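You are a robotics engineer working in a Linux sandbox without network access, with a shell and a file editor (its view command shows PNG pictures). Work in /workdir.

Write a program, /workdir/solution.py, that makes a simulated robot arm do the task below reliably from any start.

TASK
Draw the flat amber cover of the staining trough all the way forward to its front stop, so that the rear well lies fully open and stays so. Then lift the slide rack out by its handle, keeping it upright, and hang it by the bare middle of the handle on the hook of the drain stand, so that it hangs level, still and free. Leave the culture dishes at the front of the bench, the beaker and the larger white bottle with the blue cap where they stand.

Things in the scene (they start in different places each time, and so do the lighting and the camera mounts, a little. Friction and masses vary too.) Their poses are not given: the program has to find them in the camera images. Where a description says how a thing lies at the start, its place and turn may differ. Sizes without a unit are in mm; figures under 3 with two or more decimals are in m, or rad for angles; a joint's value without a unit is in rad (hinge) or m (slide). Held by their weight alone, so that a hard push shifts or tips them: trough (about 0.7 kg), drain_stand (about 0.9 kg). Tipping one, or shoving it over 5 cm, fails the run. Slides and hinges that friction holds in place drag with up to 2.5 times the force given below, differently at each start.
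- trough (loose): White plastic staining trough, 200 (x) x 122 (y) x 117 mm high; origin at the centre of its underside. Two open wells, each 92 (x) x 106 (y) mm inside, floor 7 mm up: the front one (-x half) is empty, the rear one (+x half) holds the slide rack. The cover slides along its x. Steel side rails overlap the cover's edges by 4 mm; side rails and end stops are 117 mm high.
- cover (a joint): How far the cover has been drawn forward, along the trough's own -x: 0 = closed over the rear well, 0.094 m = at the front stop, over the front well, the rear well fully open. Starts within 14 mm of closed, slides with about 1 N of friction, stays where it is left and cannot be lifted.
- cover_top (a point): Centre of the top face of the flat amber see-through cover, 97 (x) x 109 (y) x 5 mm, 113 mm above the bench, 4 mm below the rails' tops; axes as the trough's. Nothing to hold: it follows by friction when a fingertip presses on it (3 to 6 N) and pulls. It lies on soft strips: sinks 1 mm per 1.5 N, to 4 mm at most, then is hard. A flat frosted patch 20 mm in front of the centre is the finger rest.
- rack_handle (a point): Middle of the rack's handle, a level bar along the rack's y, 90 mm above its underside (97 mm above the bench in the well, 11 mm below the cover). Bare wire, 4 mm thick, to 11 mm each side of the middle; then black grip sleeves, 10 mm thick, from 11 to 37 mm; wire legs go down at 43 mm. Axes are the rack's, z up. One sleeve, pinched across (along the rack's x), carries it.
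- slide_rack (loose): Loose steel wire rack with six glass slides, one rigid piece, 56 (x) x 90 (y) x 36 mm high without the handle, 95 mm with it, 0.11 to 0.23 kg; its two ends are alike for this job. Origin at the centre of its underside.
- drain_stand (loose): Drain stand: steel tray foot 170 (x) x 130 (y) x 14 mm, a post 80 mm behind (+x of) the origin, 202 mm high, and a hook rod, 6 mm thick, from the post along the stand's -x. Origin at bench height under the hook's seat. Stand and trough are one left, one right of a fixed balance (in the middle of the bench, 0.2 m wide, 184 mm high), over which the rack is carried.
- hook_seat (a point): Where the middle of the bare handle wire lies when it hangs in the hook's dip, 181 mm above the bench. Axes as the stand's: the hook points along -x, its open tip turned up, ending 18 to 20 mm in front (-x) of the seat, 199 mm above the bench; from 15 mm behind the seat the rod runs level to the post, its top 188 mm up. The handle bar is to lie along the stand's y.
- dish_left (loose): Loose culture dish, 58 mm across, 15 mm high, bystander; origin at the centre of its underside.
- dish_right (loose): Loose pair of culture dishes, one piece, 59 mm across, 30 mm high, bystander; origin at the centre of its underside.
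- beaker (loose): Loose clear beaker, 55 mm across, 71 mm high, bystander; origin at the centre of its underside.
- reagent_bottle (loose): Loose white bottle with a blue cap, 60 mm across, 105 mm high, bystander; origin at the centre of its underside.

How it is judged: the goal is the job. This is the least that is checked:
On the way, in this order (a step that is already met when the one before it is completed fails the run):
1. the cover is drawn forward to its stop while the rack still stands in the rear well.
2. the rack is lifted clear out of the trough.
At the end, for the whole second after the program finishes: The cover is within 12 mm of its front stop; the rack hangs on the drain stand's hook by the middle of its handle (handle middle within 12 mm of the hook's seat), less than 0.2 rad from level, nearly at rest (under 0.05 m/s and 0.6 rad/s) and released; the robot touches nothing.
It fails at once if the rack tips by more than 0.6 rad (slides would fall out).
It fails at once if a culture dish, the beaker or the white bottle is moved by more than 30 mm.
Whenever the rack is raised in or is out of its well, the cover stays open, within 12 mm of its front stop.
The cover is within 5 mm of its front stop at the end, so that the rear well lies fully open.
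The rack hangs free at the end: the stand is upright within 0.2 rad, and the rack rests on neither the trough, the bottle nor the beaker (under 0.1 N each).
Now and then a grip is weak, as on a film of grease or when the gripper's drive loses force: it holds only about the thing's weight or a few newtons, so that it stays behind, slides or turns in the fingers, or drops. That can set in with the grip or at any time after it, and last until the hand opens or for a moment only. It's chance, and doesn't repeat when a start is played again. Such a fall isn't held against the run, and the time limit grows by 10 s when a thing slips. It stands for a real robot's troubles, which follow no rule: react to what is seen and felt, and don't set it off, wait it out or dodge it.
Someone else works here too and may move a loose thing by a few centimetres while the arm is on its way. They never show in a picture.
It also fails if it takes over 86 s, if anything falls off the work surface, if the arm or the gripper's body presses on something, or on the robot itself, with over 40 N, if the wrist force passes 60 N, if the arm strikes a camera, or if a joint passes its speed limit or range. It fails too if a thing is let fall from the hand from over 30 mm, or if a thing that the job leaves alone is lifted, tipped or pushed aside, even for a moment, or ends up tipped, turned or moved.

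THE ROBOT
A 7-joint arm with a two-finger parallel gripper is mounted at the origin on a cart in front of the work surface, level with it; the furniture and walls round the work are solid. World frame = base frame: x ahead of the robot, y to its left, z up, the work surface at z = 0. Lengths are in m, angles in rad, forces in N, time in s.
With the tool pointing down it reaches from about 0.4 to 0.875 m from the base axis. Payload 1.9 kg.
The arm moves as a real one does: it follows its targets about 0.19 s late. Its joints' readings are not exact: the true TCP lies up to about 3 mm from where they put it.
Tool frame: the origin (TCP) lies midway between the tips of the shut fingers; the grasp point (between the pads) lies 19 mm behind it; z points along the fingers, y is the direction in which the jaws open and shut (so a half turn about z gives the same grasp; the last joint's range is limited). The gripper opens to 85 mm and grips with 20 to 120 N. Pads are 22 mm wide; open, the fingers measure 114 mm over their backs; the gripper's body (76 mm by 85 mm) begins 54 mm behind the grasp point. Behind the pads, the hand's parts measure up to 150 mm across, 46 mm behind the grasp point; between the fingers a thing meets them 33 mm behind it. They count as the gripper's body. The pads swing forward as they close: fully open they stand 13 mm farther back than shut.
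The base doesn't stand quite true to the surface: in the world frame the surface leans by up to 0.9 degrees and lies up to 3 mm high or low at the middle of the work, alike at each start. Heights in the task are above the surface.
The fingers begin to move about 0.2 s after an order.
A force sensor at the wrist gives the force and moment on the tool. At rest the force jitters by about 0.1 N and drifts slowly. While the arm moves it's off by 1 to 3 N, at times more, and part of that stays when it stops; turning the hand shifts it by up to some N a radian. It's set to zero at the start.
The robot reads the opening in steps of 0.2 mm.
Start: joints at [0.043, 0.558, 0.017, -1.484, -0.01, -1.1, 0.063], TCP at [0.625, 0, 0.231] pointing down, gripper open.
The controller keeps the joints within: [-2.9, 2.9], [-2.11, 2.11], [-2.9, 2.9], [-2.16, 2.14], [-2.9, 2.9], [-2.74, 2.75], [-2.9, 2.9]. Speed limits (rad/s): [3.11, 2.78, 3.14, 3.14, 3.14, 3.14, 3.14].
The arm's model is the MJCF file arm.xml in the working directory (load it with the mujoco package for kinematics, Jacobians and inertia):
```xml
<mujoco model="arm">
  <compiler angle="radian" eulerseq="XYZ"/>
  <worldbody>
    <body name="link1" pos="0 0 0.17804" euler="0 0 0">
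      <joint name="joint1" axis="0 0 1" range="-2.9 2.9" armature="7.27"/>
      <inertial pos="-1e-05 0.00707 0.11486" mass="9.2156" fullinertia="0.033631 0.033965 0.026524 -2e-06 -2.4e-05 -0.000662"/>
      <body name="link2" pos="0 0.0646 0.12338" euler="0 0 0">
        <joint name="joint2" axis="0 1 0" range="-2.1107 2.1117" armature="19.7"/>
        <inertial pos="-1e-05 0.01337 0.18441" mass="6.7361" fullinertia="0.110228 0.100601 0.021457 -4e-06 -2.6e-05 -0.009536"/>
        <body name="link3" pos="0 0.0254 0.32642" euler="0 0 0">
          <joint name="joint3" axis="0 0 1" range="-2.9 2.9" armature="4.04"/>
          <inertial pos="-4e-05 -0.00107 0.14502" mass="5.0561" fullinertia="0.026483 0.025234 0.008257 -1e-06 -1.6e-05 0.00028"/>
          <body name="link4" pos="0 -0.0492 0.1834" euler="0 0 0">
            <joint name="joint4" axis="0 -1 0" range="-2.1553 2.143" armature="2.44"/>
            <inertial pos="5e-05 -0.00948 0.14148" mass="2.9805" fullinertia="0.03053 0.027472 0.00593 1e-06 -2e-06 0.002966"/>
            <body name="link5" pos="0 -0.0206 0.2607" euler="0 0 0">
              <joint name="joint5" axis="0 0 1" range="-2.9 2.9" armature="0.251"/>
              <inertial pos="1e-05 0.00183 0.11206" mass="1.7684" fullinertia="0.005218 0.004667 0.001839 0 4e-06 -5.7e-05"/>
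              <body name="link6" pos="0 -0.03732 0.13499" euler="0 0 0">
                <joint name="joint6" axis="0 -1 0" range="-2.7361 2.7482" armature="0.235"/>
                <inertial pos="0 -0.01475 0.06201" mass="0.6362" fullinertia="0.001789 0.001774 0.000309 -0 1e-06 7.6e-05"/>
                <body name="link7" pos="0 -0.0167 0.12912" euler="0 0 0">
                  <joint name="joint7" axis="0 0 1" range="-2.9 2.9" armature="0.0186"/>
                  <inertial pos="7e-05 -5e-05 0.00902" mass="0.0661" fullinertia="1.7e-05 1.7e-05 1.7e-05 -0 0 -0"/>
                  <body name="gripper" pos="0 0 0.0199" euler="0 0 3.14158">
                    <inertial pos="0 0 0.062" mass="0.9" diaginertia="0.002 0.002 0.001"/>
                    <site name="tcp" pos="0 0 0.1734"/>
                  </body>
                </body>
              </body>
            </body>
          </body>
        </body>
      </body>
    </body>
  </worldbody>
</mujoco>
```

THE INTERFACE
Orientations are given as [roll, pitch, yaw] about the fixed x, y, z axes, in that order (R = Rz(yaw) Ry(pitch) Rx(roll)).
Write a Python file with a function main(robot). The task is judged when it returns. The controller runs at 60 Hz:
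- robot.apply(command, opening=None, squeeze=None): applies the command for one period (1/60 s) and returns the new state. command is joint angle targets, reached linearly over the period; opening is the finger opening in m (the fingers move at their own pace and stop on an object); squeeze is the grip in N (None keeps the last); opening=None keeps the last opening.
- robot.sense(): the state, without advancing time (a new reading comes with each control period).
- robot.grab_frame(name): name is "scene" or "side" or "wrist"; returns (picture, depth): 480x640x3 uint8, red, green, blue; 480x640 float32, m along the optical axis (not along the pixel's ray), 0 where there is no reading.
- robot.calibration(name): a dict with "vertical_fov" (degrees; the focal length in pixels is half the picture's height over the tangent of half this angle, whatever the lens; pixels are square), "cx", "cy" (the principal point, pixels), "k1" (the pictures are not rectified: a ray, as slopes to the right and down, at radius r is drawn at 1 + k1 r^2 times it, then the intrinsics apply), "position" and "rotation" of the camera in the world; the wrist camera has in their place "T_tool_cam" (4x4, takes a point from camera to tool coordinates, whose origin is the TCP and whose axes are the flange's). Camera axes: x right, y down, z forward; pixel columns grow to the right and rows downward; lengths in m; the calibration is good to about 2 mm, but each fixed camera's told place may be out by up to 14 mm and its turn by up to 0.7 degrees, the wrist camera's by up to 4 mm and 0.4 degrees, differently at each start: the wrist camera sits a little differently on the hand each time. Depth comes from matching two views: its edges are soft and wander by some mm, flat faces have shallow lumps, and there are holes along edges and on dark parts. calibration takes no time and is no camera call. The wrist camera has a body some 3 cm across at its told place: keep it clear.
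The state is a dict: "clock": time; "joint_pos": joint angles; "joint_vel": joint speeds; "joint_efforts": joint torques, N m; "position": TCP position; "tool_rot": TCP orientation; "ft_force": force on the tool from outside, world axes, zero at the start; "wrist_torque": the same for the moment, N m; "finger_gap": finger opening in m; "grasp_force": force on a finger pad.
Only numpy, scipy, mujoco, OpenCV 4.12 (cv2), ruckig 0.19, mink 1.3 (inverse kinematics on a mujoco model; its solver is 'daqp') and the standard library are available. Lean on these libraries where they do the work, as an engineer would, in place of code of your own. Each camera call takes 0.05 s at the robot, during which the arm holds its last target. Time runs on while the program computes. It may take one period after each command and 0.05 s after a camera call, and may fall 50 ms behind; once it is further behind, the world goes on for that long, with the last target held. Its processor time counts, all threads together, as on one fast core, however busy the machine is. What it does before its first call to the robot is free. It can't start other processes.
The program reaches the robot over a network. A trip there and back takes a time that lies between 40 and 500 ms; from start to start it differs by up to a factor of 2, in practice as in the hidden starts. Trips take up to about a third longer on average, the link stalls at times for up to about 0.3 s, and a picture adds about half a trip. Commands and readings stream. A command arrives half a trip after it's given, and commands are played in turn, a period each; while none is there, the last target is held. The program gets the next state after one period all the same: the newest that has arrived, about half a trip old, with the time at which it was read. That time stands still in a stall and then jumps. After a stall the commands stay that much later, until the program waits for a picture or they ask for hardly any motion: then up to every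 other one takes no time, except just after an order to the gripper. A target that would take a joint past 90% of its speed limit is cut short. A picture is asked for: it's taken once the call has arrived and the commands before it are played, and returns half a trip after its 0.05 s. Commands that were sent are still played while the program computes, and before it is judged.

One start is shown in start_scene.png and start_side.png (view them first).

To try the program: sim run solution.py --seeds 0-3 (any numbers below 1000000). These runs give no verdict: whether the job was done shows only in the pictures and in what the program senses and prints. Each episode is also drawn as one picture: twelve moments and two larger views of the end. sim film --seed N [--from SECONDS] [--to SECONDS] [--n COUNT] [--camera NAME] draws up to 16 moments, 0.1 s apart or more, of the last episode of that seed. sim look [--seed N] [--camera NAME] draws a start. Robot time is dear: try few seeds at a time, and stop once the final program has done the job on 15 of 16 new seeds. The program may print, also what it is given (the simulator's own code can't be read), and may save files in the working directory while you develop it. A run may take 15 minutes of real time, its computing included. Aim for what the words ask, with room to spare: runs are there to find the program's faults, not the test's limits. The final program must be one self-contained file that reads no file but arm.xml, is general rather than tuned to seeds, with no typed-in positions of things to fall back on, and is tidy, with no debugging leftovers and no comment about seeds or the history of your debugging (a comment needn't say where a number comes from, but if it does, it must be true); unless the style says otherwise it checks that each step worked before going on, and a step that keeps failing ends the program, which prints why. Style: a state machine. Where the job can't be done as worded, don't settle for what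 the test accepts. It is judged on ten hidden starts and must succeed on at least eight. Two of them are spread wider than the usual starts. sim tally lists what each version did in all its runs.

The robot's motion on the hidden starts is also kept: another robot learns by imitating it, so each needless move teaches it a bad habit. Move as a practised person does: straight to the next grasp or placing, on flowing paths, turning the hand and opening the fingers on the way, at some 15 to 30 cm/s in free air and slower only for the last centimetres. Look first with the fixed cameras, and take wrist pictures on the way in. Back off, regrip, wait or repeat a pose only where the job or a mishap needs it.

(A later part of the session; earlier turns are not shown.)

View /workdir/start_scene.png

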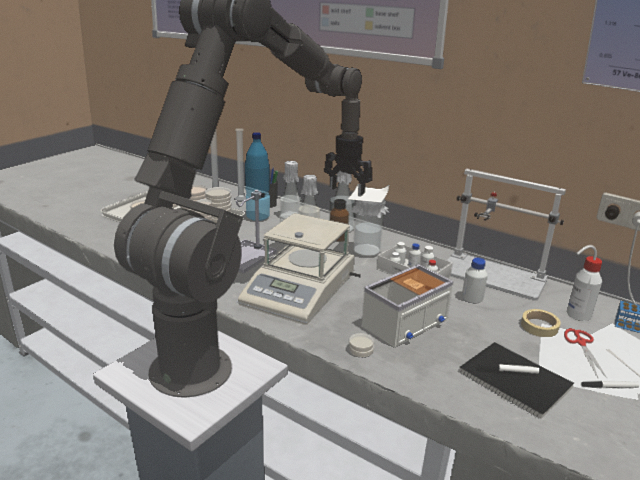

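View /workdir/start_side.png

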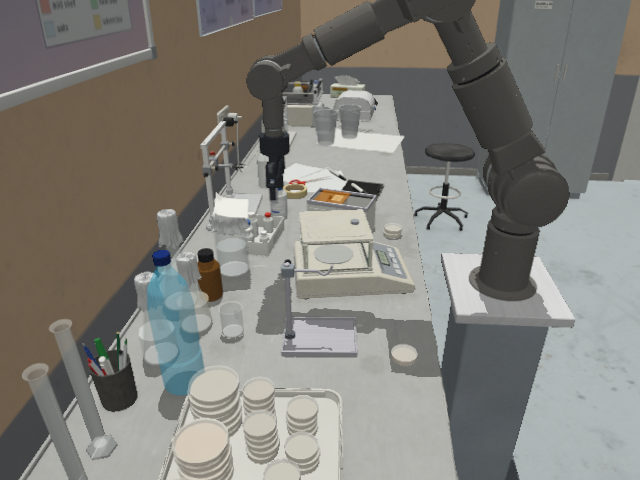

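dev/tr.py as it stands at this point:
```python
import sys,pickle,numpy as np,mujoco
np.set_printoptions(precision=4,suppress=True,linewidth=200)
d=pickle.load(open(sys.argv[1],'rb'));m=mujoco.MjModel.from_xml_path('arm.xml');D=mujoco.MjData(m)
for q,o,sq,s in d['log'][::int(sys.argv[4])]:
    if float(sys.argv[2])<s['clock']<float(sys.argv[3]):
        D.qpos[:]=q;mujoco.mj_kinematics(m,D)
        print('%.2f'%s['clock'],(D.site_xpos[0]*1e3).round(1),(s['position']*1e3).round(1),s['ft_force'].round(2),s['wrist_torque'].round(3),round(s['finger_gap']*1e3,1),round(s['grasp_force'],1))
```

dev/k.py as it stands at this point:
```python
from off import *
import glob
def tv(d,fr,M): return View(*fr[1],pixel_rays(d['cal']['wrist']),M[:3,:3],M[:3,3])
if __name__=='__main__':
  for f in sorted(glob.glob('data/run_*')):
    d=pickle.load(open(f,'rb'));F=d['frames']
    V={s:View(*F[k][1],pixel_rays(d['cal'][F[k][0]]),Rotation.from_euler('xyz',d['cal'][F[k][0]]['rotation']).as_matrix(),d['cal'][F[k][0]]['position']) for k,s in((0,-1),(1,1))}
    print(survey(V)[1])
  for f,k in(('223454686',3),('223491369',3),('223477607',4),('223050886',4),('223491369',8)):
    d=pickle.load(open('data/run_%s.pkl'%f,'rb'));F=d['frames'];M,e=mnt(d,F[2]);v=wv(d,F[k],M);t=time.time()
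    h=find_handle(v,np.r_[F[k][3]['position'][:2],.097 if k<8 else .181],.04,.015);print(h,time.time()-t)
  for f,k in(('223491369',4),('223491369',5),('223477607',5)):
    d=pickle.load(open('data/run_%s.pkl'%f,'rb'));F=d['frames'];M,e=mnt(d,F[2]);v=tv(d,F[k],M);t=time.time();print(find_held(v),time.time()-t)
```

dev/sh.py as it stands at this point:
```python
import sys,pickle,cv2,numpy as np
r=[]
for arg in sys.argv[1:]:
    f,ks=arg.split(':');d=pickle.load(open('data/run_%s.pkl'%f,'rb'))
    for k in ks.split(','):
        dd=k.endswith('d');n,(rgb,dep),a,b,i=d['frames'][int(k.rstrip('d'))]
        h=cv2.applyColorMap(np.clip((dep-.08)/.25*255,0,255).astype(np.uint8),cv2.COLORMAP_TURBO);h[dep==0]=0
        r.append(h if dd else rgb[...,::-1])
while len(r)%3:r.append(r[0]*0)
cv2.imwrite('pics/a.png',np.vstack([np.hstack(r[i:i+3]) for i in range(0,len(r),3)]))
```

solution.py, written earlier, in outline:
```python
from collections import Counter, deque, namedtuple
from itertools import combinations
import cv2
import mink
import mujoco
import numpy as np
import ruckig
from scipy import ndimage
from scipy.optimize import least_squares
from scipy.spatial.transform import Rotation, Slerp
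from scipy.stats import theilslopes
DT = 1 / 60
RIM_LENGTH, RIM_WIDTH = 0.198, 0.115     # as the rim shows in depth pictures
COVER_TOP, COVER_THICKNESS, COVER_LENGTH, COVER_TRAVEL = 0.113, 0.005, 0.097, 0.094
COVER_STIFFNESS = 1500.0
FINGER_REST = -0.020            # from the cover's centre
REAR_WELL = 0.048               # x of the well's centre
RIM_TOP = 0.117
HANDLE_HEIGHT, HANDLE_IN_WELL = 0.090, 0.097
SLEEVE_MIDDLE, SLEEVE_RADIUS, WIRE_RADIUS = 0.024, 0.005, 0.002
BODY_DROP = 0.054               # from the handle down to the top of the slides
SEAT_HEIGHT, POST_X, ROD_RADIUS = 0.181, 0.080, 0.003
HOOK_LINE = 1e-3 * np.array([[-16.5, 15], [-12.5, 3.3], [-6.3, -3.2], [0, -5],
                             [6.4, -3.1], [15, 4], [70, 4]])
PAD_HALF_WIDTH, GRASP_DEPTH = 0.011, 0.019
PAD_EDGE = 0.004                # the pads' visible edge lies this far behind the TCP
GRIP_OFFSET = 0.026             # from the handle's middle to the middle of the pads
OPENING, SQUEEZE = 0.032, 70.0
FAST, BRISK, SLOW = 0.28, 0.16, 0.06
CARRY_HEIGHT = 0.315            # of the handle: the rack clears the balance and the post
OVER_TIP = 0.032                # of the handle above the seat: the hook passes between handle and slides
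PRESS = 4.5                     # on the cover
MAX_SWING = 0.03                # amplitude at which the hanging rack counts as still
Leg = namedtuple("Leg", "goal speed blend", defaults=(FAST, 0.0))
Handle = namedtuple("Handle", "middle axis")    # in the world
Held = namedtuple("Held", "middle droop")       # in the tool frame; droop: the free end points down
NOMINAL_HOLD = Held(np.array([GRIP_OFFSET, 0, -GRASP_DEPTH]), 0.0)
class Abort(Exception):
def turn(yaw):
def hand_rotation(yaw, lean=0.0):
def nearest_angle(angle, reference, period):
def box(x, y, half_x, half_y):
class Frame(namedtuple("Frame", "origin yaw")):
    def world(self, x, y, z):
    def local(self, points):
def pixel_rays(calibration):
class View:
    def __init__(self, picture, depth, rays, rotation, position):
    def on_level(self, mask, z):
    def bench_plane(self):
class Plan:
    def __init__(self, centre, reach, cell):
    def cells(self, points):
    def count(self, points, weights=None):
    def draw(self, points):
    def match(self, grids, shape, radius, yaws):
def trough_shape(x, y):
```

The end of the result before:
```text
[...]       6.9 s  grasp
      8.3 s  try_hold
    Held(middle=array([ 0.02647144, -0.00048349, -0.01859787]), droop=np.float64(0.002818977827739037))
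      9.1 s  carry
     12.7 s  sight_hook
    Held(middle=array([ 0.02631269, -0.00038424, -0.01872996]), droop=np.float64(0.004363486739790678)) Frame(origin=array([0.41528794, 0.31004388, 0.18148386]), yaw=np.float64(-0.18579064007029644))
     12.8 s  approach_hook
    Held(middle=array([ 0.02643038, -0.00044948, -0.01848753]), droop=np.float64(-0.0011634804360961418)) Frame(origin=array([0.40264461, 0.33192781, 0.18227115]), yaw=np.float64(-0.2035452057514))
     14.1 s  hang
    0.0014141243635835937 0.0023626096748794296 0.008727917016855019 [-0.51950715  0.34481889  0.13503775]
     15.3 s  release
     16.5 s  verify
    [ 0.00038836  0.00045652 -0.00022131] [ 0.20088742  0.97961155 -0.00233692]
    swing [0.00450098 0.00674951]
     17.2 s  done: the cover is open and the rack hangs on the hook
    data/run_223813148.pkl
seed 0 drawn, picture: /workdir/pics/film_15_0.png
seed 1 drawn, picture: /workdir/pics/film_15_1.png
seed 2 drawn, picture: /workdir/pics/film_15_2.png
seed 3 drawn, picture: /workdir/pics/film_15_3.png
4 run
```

```bash
cd /workdir; python dev/tr.py data/run_223850711.pkl 13.5 16 3; echo; python dev/tr.py data/run_223839602.pkl 7.7 9 3; echo;python dev/tr.py data/run_223818534.pkl 8 9.1 3; echo; python dev/tr.py data/run_223813148.pkl 12.8 15.7 6; sim film --seed 2 --from 14 --to 15.2 --n 12 --camera wrist
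```

```text
13.72 [ 451.1 -243.3  192.9] [ 451.9 -243.   194. ] [ 0.12  0.2  -1.47] [-0.042  0.024  0.009] 7.5 68.2
13.77 [ 451.6 -243.5  192.9] [ 452.  -242.6  193.8] [ 0.3   0.62 -1.76] [-0.03   0.015  0.016] 7.5 68.2
13.82 [ 453.3 -244.2  192.9] [ 452.  -242.4  193.7] [ 0.38  0.36 -1.49] [-0.023  0.015  0.006] 7.5 68.2
13.87 [ 456.7 -245.5  192.8] [ 452.  -242.3  193.6] [ 0.37  0.42 -1.57] [-0.028  0.021  0.002] 7.5 68.2
13.92 [ 461.4 -247.5  192.6] [ 452.  -242.3  193.5] [ 0.56  0.45 -1.16] [-0.034  0.015  0.005] 7.5 68.2
13.97 [ 466.9 -249.7  192.4] [ 451.9 -242.3  192.9] [ 0.18  1.27 -0.92] [0.021 0.    0.004] 7.5 68.2
14.02 [ 472.4 -251.9  192.2] [ 451.5 -242.7  191.6] [-2.1   0.23 -2.04] [0.014 0.183 0.008] 7.5 68.2
14.07 [ 478.  -254.1  192. ] [ 453.6 -243.6  190.7] [-0.36  0.59 -1.51] [-0.003  0.096  0.011] 7.5 68.2
14.12 [ 483.5 -256.4  191.9] [ 457.9 -245.3  190.7] [ 0.26  0.93 -1.27] [-0.003  0.066  0.011] 7.5 68.2
14.17 [ 489.1 -258.6  191.7] [ 463.6 -247.7  190.9] [ 1.46  0.3  -0.21] [-0.023  0.018  0.004] 7.5 68.2
14.22 [ 494.7 -260.9  191.5] [ 469.5 -250.3  191. ] [-0.81  0.46 -1.82] [-0.029  0.002  0.01 ] 7.5 68.2
14.27 [ 499.9 -263.   191.3] [ 475.1 -252.9  190.8] [-0.58  1.19 -1.6 ] [-0.034  0.018  0.003] 7.5 68.2
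14.32 [ 504.1 -264.7  191. ] [ 480.6 -255.5  190.5] [ 0.84  1.19 -1.69] [-0.041  0.006  0.01 ] 7.5 68.2
14.37 [ 506.8 -265.7  190.1] [ 485.9 -257.9  190.2] [ 0.85 -0.16 -1.54] [-0.034  0.003  0.006] 7.5 68.2
14.42 [ 507.8 -266.2  187.9] [ 491.  -260.3  189.8] [ 0.57  0.1  -1.63] [-0.042 -0.006  0.005] 7.5 68.2
14.47 [ 508.1 -266.3  185. ] [ 495.8 -262.5  189.5] [-0.27 -0.08 -1.38] [-0.046 -0.014  0.011] 7.5 68.2
14.52 [ 508.1 -266.3  182. ] [ 500.  -264.4  188.9] [ 0.07  0.06 -1.86] [-0.05  -0.041  0.006] 7.5 68.2
14.57 [ 508.1 -266.3  179. ] [ 503.1 -265.8  187.8] [-0.07  0.76 -0.48] [-0.069 -0.057  0.009] 7.5 68.2
14.62 [ 508.1 -266.3  176. ] [ 504.6 -266.5  186.2] [ 0.28  0.72 -0.78] [-0.061 -0.047  0.003] 7.5 68.2
14.67 [ 508.1 -266.3  173. ] [ 504.7 -266.5  184.2] [ 0.28  0.68 -0.45] [-0.077  0.016  0.007] 7.5 68.2
14.72 [ 508.1 -266.3  170.1] [ 505.6 -266.4  182.1] [-0.22  0.73 -1.47] [-0.024  0.063  0.003] 7.5 68.2
14.77 [ 508.1 -266.3  167.6] [ 507.5 -266.6  180.2] [-0.4   0.95 -1.14] [-0.038 -0.002  0.01 ] 7.5 68.2
14.82 [ 508.1 -266.3  166.3] [ 509.  -266.8  178.3] [-6.56 -0.25 11.67] [0.142 0.983 0.13 ] 7.5 69.8
14.87 [ 508.1 -266.3  165.5] [ 509.8 -266.8  176.8] [-10.39   0.55  28.33] [0.62  1.667 0.223] 7.5 71.9
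14.92 [ 508.1 -266.3  165.3] [ 510.7 -267.   175.5] [-14.4    3.13  41.39] [1.305 2.132 0.304] 7.5 73.6
14.97 [ 508.1 -266.3  165.5] [ 513.3 -267.9  174.3] [ 3.7  -0.58  7.34] [ 0.189 -0.839 -0.077] 7.5 68.7
15.02 [ 508.1 -266.3  166.3] [ 514.8 -268.4  172.5] [ 2.71 -1.41  2.54] [-0.195 -0.605 -0.07 ] 7.5 68.7
15.07 [ 508.1 -266.3  168.5] [ 514.6 -268.1  170.7] [ 2.18 -0.77  0.69] [-0.207 -0.441 -0.045] 7.5 68.5
15.12 [ 508.1 -266.3  171.3] [ 513.7 -267.6  169.2] [ 2.06 -0.37  0.57] [-0.16  -0.491 -0.059] 7.5 68.6
15.17 [ 508.1 -266.3  174.3] [ 512.7 -267.   168.3] [ 1.6  -0.05  0.34] [-0.122 -0.396 -0.053] 7.5 68.6
15.22 [ 508.1 -266.3  177.3] [ 512.3 -266.6  168. ] [ 2.16 -0.39  0.65] [-0.167 -0.424 -0.047] 7.5 68.6
15.27 [ 508.1 -266.3  180.2] [ 512.1 -266.7  168. ] [ 3.6  -0.05  0.16] [-0.062 -0.667 -0.071] 7.5 68.6
15.32 [ 508.1 -266.3  182.1] [ 510.4 -266.3  168.5] [ 2.03 -0.1  -0.3 ] [-0.156 -0.441 -0.046] 7.5 68.5
15.37 [ 508.1 -266.3  182.8] [ 508.3 -265.8  169.9] [ 1.57  0.64 -1.17] [-0.135 -0.325 -0.033] 7.5 68.4
15.42 [ 508.1 -266.3  182.9] [ 506.8 -265.4  172.1] [ 2.59 -0.33 -0.97] [-0.14  -0.352 -0.035] 7.5 68.4
15.47 [ 507.9 -266.2  182.9] [ 505.7 -265.1  174.6] [ 1.71 -0.31 -0.6 ] [-0.145 -0.381 -0.043] 7.5 68.4
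15.52 [ 507.1 -266.   183. ] [ 504.9 -264.8  176.8] [ 1.13 -0.01 -0.44] [-0.1  -0.25 -0.02] 7.5 68.4
15.57 [ 504.8 -265.4  183.4] [ 504.2 -264.6  178.4] [-1.06  1.13 -0.87] [-0.004  0.077  0.01 ] 7.5 68.4
15.62 [ 500.7 -264.3  184.2] [ 504.6 -264.9  179.8] [-0.1   0.01 -0.75] [-0.03   0.017  0.012] 7.5 68.4
15.67 [ 494.7 -262.7  185.2] [ 505.1 -265.2  180.8] [ 0.69  0.59 -1.1 ] [-0.055 -0.036  0.003] 7.5 68.4
15.72 [ 487.3 -260.7  186.5] [ 505.1 -265.4  181.8] [ 0.17  0.55 -1.76] [-0.022  0.028  0.006] 7.5 68.4
15.77 [ 479.2 -258.5  187.9] [ 505.3 -265.7  183.8] [ 1.8   0.59 -0.33] [-0.113 -0.163  0.005] 7.5 68.4
15.82 [ 471.  -256.3  189.4] [ 503.  -265.   185.5] [ 0.72  0.53 -0.35] [-0.07  -0.069  0.005] 7.5 68.4
15.87 [ 463.6 -254.3  190.7] [ 498.  -263.1  186.4] [ 0.66  0.34 -0.67] [-0.071 -0.061  0.008] 7.5 68.4
15.92 [ 457.5 -252.6  191.7] [ 491.2 -260.4  187.3] [ 0.45  2.03 -1.58] [-0.041  0.005  0.004] 7.5 68.4
15.97 [ 453.4 -251.5  192.5] [ 484.1 -257.6  188.9] [ 0.91 -0.3  -1.26] [-0.011  0.019  0.005] 7.5 68.4

7.74 [519.8 219.4  78.6] [519.8 219.7  78.9] [-1.94 -0.54 -0.22] [-0.015  0.062  0.016] 27.2 0.0
7.79 [519.8 219.4  78.6] [519.8 219.7  78.9] [-1.83 -0.54 -0.33] [-0.016  0.06   0.015] 19.9 0.0
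7.84 [519.8 219.4  78.6] [519.8 219.7  78.9] [-1.82 -0.65 -0.18] [-0.03   0.063  0.014] 12.5 0.0
7.89 [519.8 219.4  78.6] [519.9 219.7  78.9] [-2.09 -0.53  1.93] [-0.012  0.143  0.034] 7.5 68.3
7.94 [519.7 219.4  78.8] [519.9 219.7  78.9] [-2.25 -0.55  1.83] [-0.001  0.151  0.029] 7.5 68.2
7.99 [519.4 219.4  80.1] [519.9 219.7  78.9] [-2.27 -0.73  1.74] [0.    0.156 0.023] 7.5 68.2
8.04 [518.7 219.5  83. ] [519.9 219.7  78.9] [-2.33 -0.53  1.8 ] [0.006 0.159 0.024] 7.5 68.2
8.09 [517.6 219.5  87.6] [519.9 219.7  78.9] [-2.24 -0.51  1.84] [0.006 0.156 0.03 ] 7.5 68.2
8.14 [516.3 219.6  93.1] [519.8 219.7  78.9] [-2.05 -0.48  0.37] [0.021 0.09  0.016] 8.9 28.1
8.19 [514.9 219.7  99. ] [519.8 219.7  78.9] [-1.77 -0.17 -0.94] [0.021 0.061 0.029] 9.3 17.5
8.24 [513.6 219.7 104.6] [519.  219.4  80. ] [-1.59 -0.87 -1.88] [-0.031  0.012  0.01 ] 9.3 15.8
8.29 [512.4 219.8 109.2] [517.4 219.2  83.2] [-1.48 -1.03 -2.57] [-0.022  0.081  0.02 ] 9.3 15.3
8.34 [511.7 219.8 112.3] [516.2 219.5  88.1] [-2.53 -1.69 -0.91] [-0.017  0.069  0.024] 9.3 14.6
8.39 [511.4 219.9 113.7] [515.2 220.   94.3] [-2.18 -0.97 -1.06] [ 0.004  0.06  -0.001] 9.3 13.5
8.44 [511.3 219.9 114. ] [514.4 220.5 100.6] [-2.84 -1.4  -1.35] [-0.005  0.055  0.011] 9.3 11.7
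8.60 [511.3 219.9 114. ] [512.8 221.2 113.1] [-2.01 -1.31  0.02] [-0.04   0.073  0.02 ] 0.2 0.0
8.65 [511.3 219.9 114. ] [512.4 221.  114. ] [-2.29 -1.67 -0.21] [-0.035  0.081  0.02 ] 0.0 0.0
8.70 [511.3 219.9 114. ] [512.  220.9 114.1] [-2.31 -1.2  -0.14] [-0.036  0.082  0.017] 0.0 0.0
8.75 [511.3 219.9 114. ] [511.8 220.7 114.1] [-2.01 -0.83 -0.13] [-0.03   0.078  0.014] 0.0 0.0
8.80 [511.3 219.9 114. ] [511.5 220.6 114.1] [-1.87 -0.82 -0.26] [-0.031  0.07   0.019] 0.0 0.0
8.85 [511.3 219.9 114. ] [510.9 220.3 113.8] [-2.55 -0.74 -0.52] [-0.032  0.077  0.017] 2.5 0.0
8.90 [511.3 219.9 114. ] [510.6 220.1 113.7] [-2.35 -0.94 -0.24] [-0.036  0.077  0.016] 9.7 0.0
8.95 [511.3 219.9 114. ] [510.6 220.1 113.7] [-2.38 -0.8  -0.11] [-0.033  0.076  0.018] 17.0 0.0

8.03 [ 530.7 -288.1   74.4] [ 530.6 -287.9   74.7] [-1.33  0.02  0.1 ] [ 0.    -0.002 -0.023] 32.0 0.0
8.08 [ 530.7 -288.1   74.4] [ 530.7 -288.    74.7] [-1.27 -0.01  0.34] [-0.006  0.011 -0.024] 30.7 0.0
8.13 [ 530.7 -288.1   74.4] [ 530.7 -288.    74.7] [-1.25  0.08  0.18] [-0.008  0.002 -0.022] 23.7 0.0
8.18 [ 530.7 -288.1   74.4] [ 530.7 -288.    74.7] [-1.11  0.04  0.2 ] [-0.007  0.011 -0.024] 16.2 0.0
8.23 [ 530.7 -288.1   74.4] [ 530.7 -288.    74.6] [-1.85  0.25  1.36] [-0.014  0.079 -0.046] 8.9 25.3
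8.28 [ 530.7 -288.1   74.4] [ 530.7 -288.    74.7] [-1.37  0.19  2.71] [-0.005 -0.02   0.001] 7.5 68.2
8.33 [ 530.8 -288.2   75. ] [ 530.7 -288.    74.7] [-1.31  0.01  2.59] [-0.004 -0.007 -0.01 ] 7.5 68.2
8.38 [ 531.  -288.2   76.7] [ 530.7 -288.1   74.7] [-1.36  0.77  2.69] [ 0.122 -0.023 -0.017] 7.5 68.2
8.43 [ 531.6 -288.3   80.3] [ 530.6 -288.4   74.7] [-1.27  0.71  1.64] [ 0.078 -0.022 -0.026] 7.5 68.2
8.48 [ 532.4 -288.5   85.4] [ 530.6 -288.4   74.7] [-1.27  0.62  1.46] [ 0.077 -0.032 -0.02 ] 7.5 68.2
8.53 [ 533.3 -288.7   91.2] [ 530.6 -288.4   74.7] [-1.47  0.44  0.87] [ 0.039 -0.013 -0.025] 8.1 47.4
8.58 [ 534.2 -288.9   97. ] [ 530.3 -288.3   74.7] [-0.27  0.09 -0.22] [-0.066 -0.147 -0.013] 8.5 40.5
8.63 [ 535.  -289.   102.3] [ 528.3 -287.4   75.4] [-1.5   0.56 -1.9 ] [-0.006 -0.013 -0.024] 8.5 39.3
8.68 [ 535.6 -289.2  106.3] [ 526.  -286.4   77.7] [-2.44  0.49 -3.31] [ 0.018  0.11  -0.028] 8.5 39.0
8.73 [ 536.  -289.2  108.4] [ 526.2 -286.6   82.5] [-1.43 -0.18 -3.04] [-0.025  0.057 -0.018] 8.5 38.9
8.78 [ 536.1 -289.2  109.1] [ 528.2 -287.6   89. ] [-0.82 -0.06 -2.3 ] [-0.031  0.01  -0.015] 8.5 38.5
8.83 [ 536.1 -289.2  109.2] [ 530.6 -288.8   95.6] [-0.74 -0.44 -1.24] [ 0.062 -0.009 -0.019] 7.5 68.2
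9.01 [ 536.1 -289.2  109.3] [ 534.5 -290.8  108. ] [-1.58  0.16 -1.89] [ 0.037  0.01  -0.018] 7.5 68.2
9.06 [ 536.1 -289.2  110.2] [ 534.5 -290.9  108.5] [-1.14  0.05 -1.85] [ 0.041  0.014 -0.03 ] 7.5 68.2

12.95 [343.8 298.3 295.4] [344.1 297.4 297.9] [ 0.2  -0.03 -2.  ] [-0.058  0.005  0.009] 7.5 68.2
13.05 [344.3 298.1 288.7] [343.9 297.8 297.3] [-0.41 -0.02 -2.05] [-0.036  0.011  0.007] 7.5 68.2
13.15 [345.5 297.6 274.2] [343.9 297.7 296.4] [-0.35 -0.17 -1.96] [-0.036  0.021  0.002] 7.5 68.2
13.25 [347.  297.  254.9] [347.1 300.7 293.6] [-0.93 -0.14 -0.79] [ 0.022 -0.022  0.006] 7.5 68.2
13.35 [348.6 296.4 235. ] [347.8 301.5 281.5] [-0.88 -1.08  0.13] [-0.06   0.031  0.001] 7.5 68.2
13.45 [350.2 295.8 215.8] [348.  301.7 264.1] [-0.98 -1.19  0.17] [-0.096  0.188  0.055] 7.5 68.3
13.55 [351.3 295.4 201.7] [348.7 302.2 244.9] [-1.77 -0.99 -3.45] [-0.049  0.014  0.005] 7.5 68.2
13.64 [351.8 295.2 195.6] [349.6 301.9 227.3] [ 0.15 -0.71 -2.27] [-0.034  0.009 -0.004] 7.5 68.2
13.75 [351.8 295.2 194.8] [350.4 301.  210.3] [-1.36 -1.26 -1.19] [-0.048  0.026  0.004] 7.5 68.2
13.85 [351.8 295.2 194.8] [350.7 299.8 200.7] [-0.62 -0.97 -2.95] [-0.04   0.015  0.002] 7.5 68.2
14.09 [351.9 295.2 194.8] [351.3 297.  195.9] [-1.05  0.16 -1.96] [-0.044  0.008  0.   ] 7.5 68.2
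14.19 [354.1 295.7 194.7] [351.4 296.4 195.6] [-0.6   0.12 -1.94] [-0.047  0.013  0.004] 7.5 68.2
14.29 [362.7 297.7 194.5] [351.6 296.  195.4] [-0.49  0.28 -1.82] [-0.037  0.019 -0.001] 7.5 68.2
14.39 [374.2 300.4 194.3] [352.2 294.9 194.1] [-0.77 -0.04 -1.24] [-0.02   0.028  0.01 ] 7.5 68.2
14.49 [385.8 303.2 194. ] [357.2 295.  192.4] [-1.43  0.42 -2.65] [-0.034  0.13   0.015] 7.5 68.2
14.59 [394.9 305.3 193.5] [369.1 298.1 192.9] [-0.66 -0.71 -1.67] [-0.029  0.022  0.004] 7.5 68.2
14.69 [397.7 305.9 189.7] [381.1 301.2 192.9] [-0.8  -0.12 -2.41] [-0.027 -0.005  0.004] 7.5 68.2
14.79 [397.7 306.  183.8] [390.7 303.5 192.1] [-0.18 -0.24 -1.66] [-0.035 -0.044 -0.001] 7.5 68.2
14.89 [397.7 306.  177.8] [394.9 304.3 189.4] [-0.3  -0.12 -1.36] [-0.02  -0.039  0.001] 7.5 68.2
14.98 [397.7 306.  171.9] [396.2 304.8 185.8] [-0.69 -0.09 -1.79] [-0.042  0.019  0.005] 7.5 68.2
15.09 [397.7 306.  168.9] [399.3 307.6 181.5] [-0.94 -0.69 -1.82] [-0.049  0.03   0.   ] 7.5 68.2
15.19 [397.7 306.  168.8] [401.  309.2 176.8] [ 0.35  0.35 -1.35] [-0.009 -0.023 -0.001] 7.5 68.2
15.29 [397.7 306.  168.8] [399.4 307.7 171.9] [-1.52 -0.42 -2.21] [-0.034  0.048  0.005] 7.5 68.2
15.39 [397.7 306.  168.8] [398.8 306.7 170. ] [-0.2   0.09 -2.07] [-0.049  0.023  0.005] 7.5 68.2
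15.49 [397.7 306.  168.8] [398.5 306.5 169.5] [-0.34 -0.32 -2.04] [-0.049  0.022  0.001] 7.5 68.2
15.59 [397.7 306.  168.8] [398.3 306.3 169.3] [-0.45 -0.42 -0.52] [-0.01   0.014  0.003] 14.7 0.0
15.69 [397.7 306.  169.3] [398.2 306.2 169.2] [-0.15 -0.21 -0.29] [-0.004  0.009  0.004] 29.7 0.0
picture: /workdir/pics/part_0_2.png
```

View /workdir/pics/part_0_2.png

```bash
cd /workdir; cat > dev/k3.py <<'E'
from k import *
import solution as S
ol=S.least_squares
def ls(*a,**k):
    r=ol(*a,**k);print('   ',r.x*1e3,r.nfev,r.cost*1e6,len(r.fun));return r
S.least_squares=ls
for f,ks,seat in(('223818534',(5,6),Frame(np.array([.5175,.3225,.181]),-.06)),('223850711',(5,6,7),Frame(np.array([.5175,-.2225,.181]),-.24))):
    d=pickle.load(open('data/run_%s.pkl'%f,'rb'));F=d['frames'];M,e=mnt(d,F[2])
    for k in ks:
        v=wv(d,F[k],M);t=tv(d,F[k],M);print(find_hook(v,seat,(abs(t.points[:,1])<.035)&(t.points[:,2]<.085)))
E
python dev/k3.py; python dev/sh.py 223818534:5,5d,6d 223850711:5d,6,7
```

View /workdir/pics/a.png

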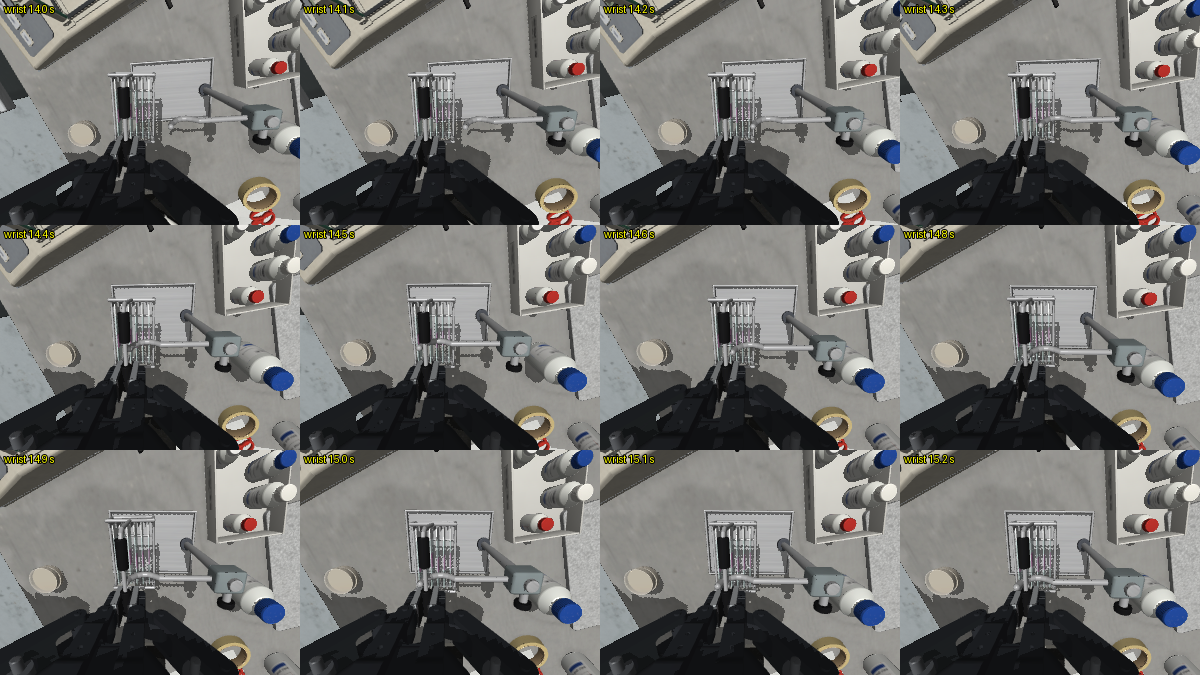

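```text
    [1.4933 0.4258 1.2804 2.9025] 12 47.875392830345916 175
Frame(origin=array([0.5179, 0.3351, 0.1823]), yaw=np.float64(0.012902511463072553))
    [  3.2792   2.216    1.8472 -69.7724] 9 42.05911410882992 258
Frame(origin=array([0.5197, 0.333 , 0.1828]), yaw=np.float64(-0.059772358989323884))
    [ -0.3848   0.7606  -2.5611 -31.5938] 12 39.69344395532886 166
Frame(origin=array([ 0.5151, -0.244 ,  0.1784]), yaw=np.float64(-0.3415938356731999))
    [ 3.7803 -1.8749 -3.1541 41.6911] 9 37.8319240027434 258
Frame(origin=array([ 0.5143, -0.2417,  0.1778]), yaw=np.float64(-0.26830890801355817))
    [ 0.1818 -1.8618 -3.0583 42.782 ] 9 40.78935079872278 276
Frame(origin=array([ 0.5209, -0.2486,  0.1779]), yaw=np.float64(-0.26721796745646004))
```

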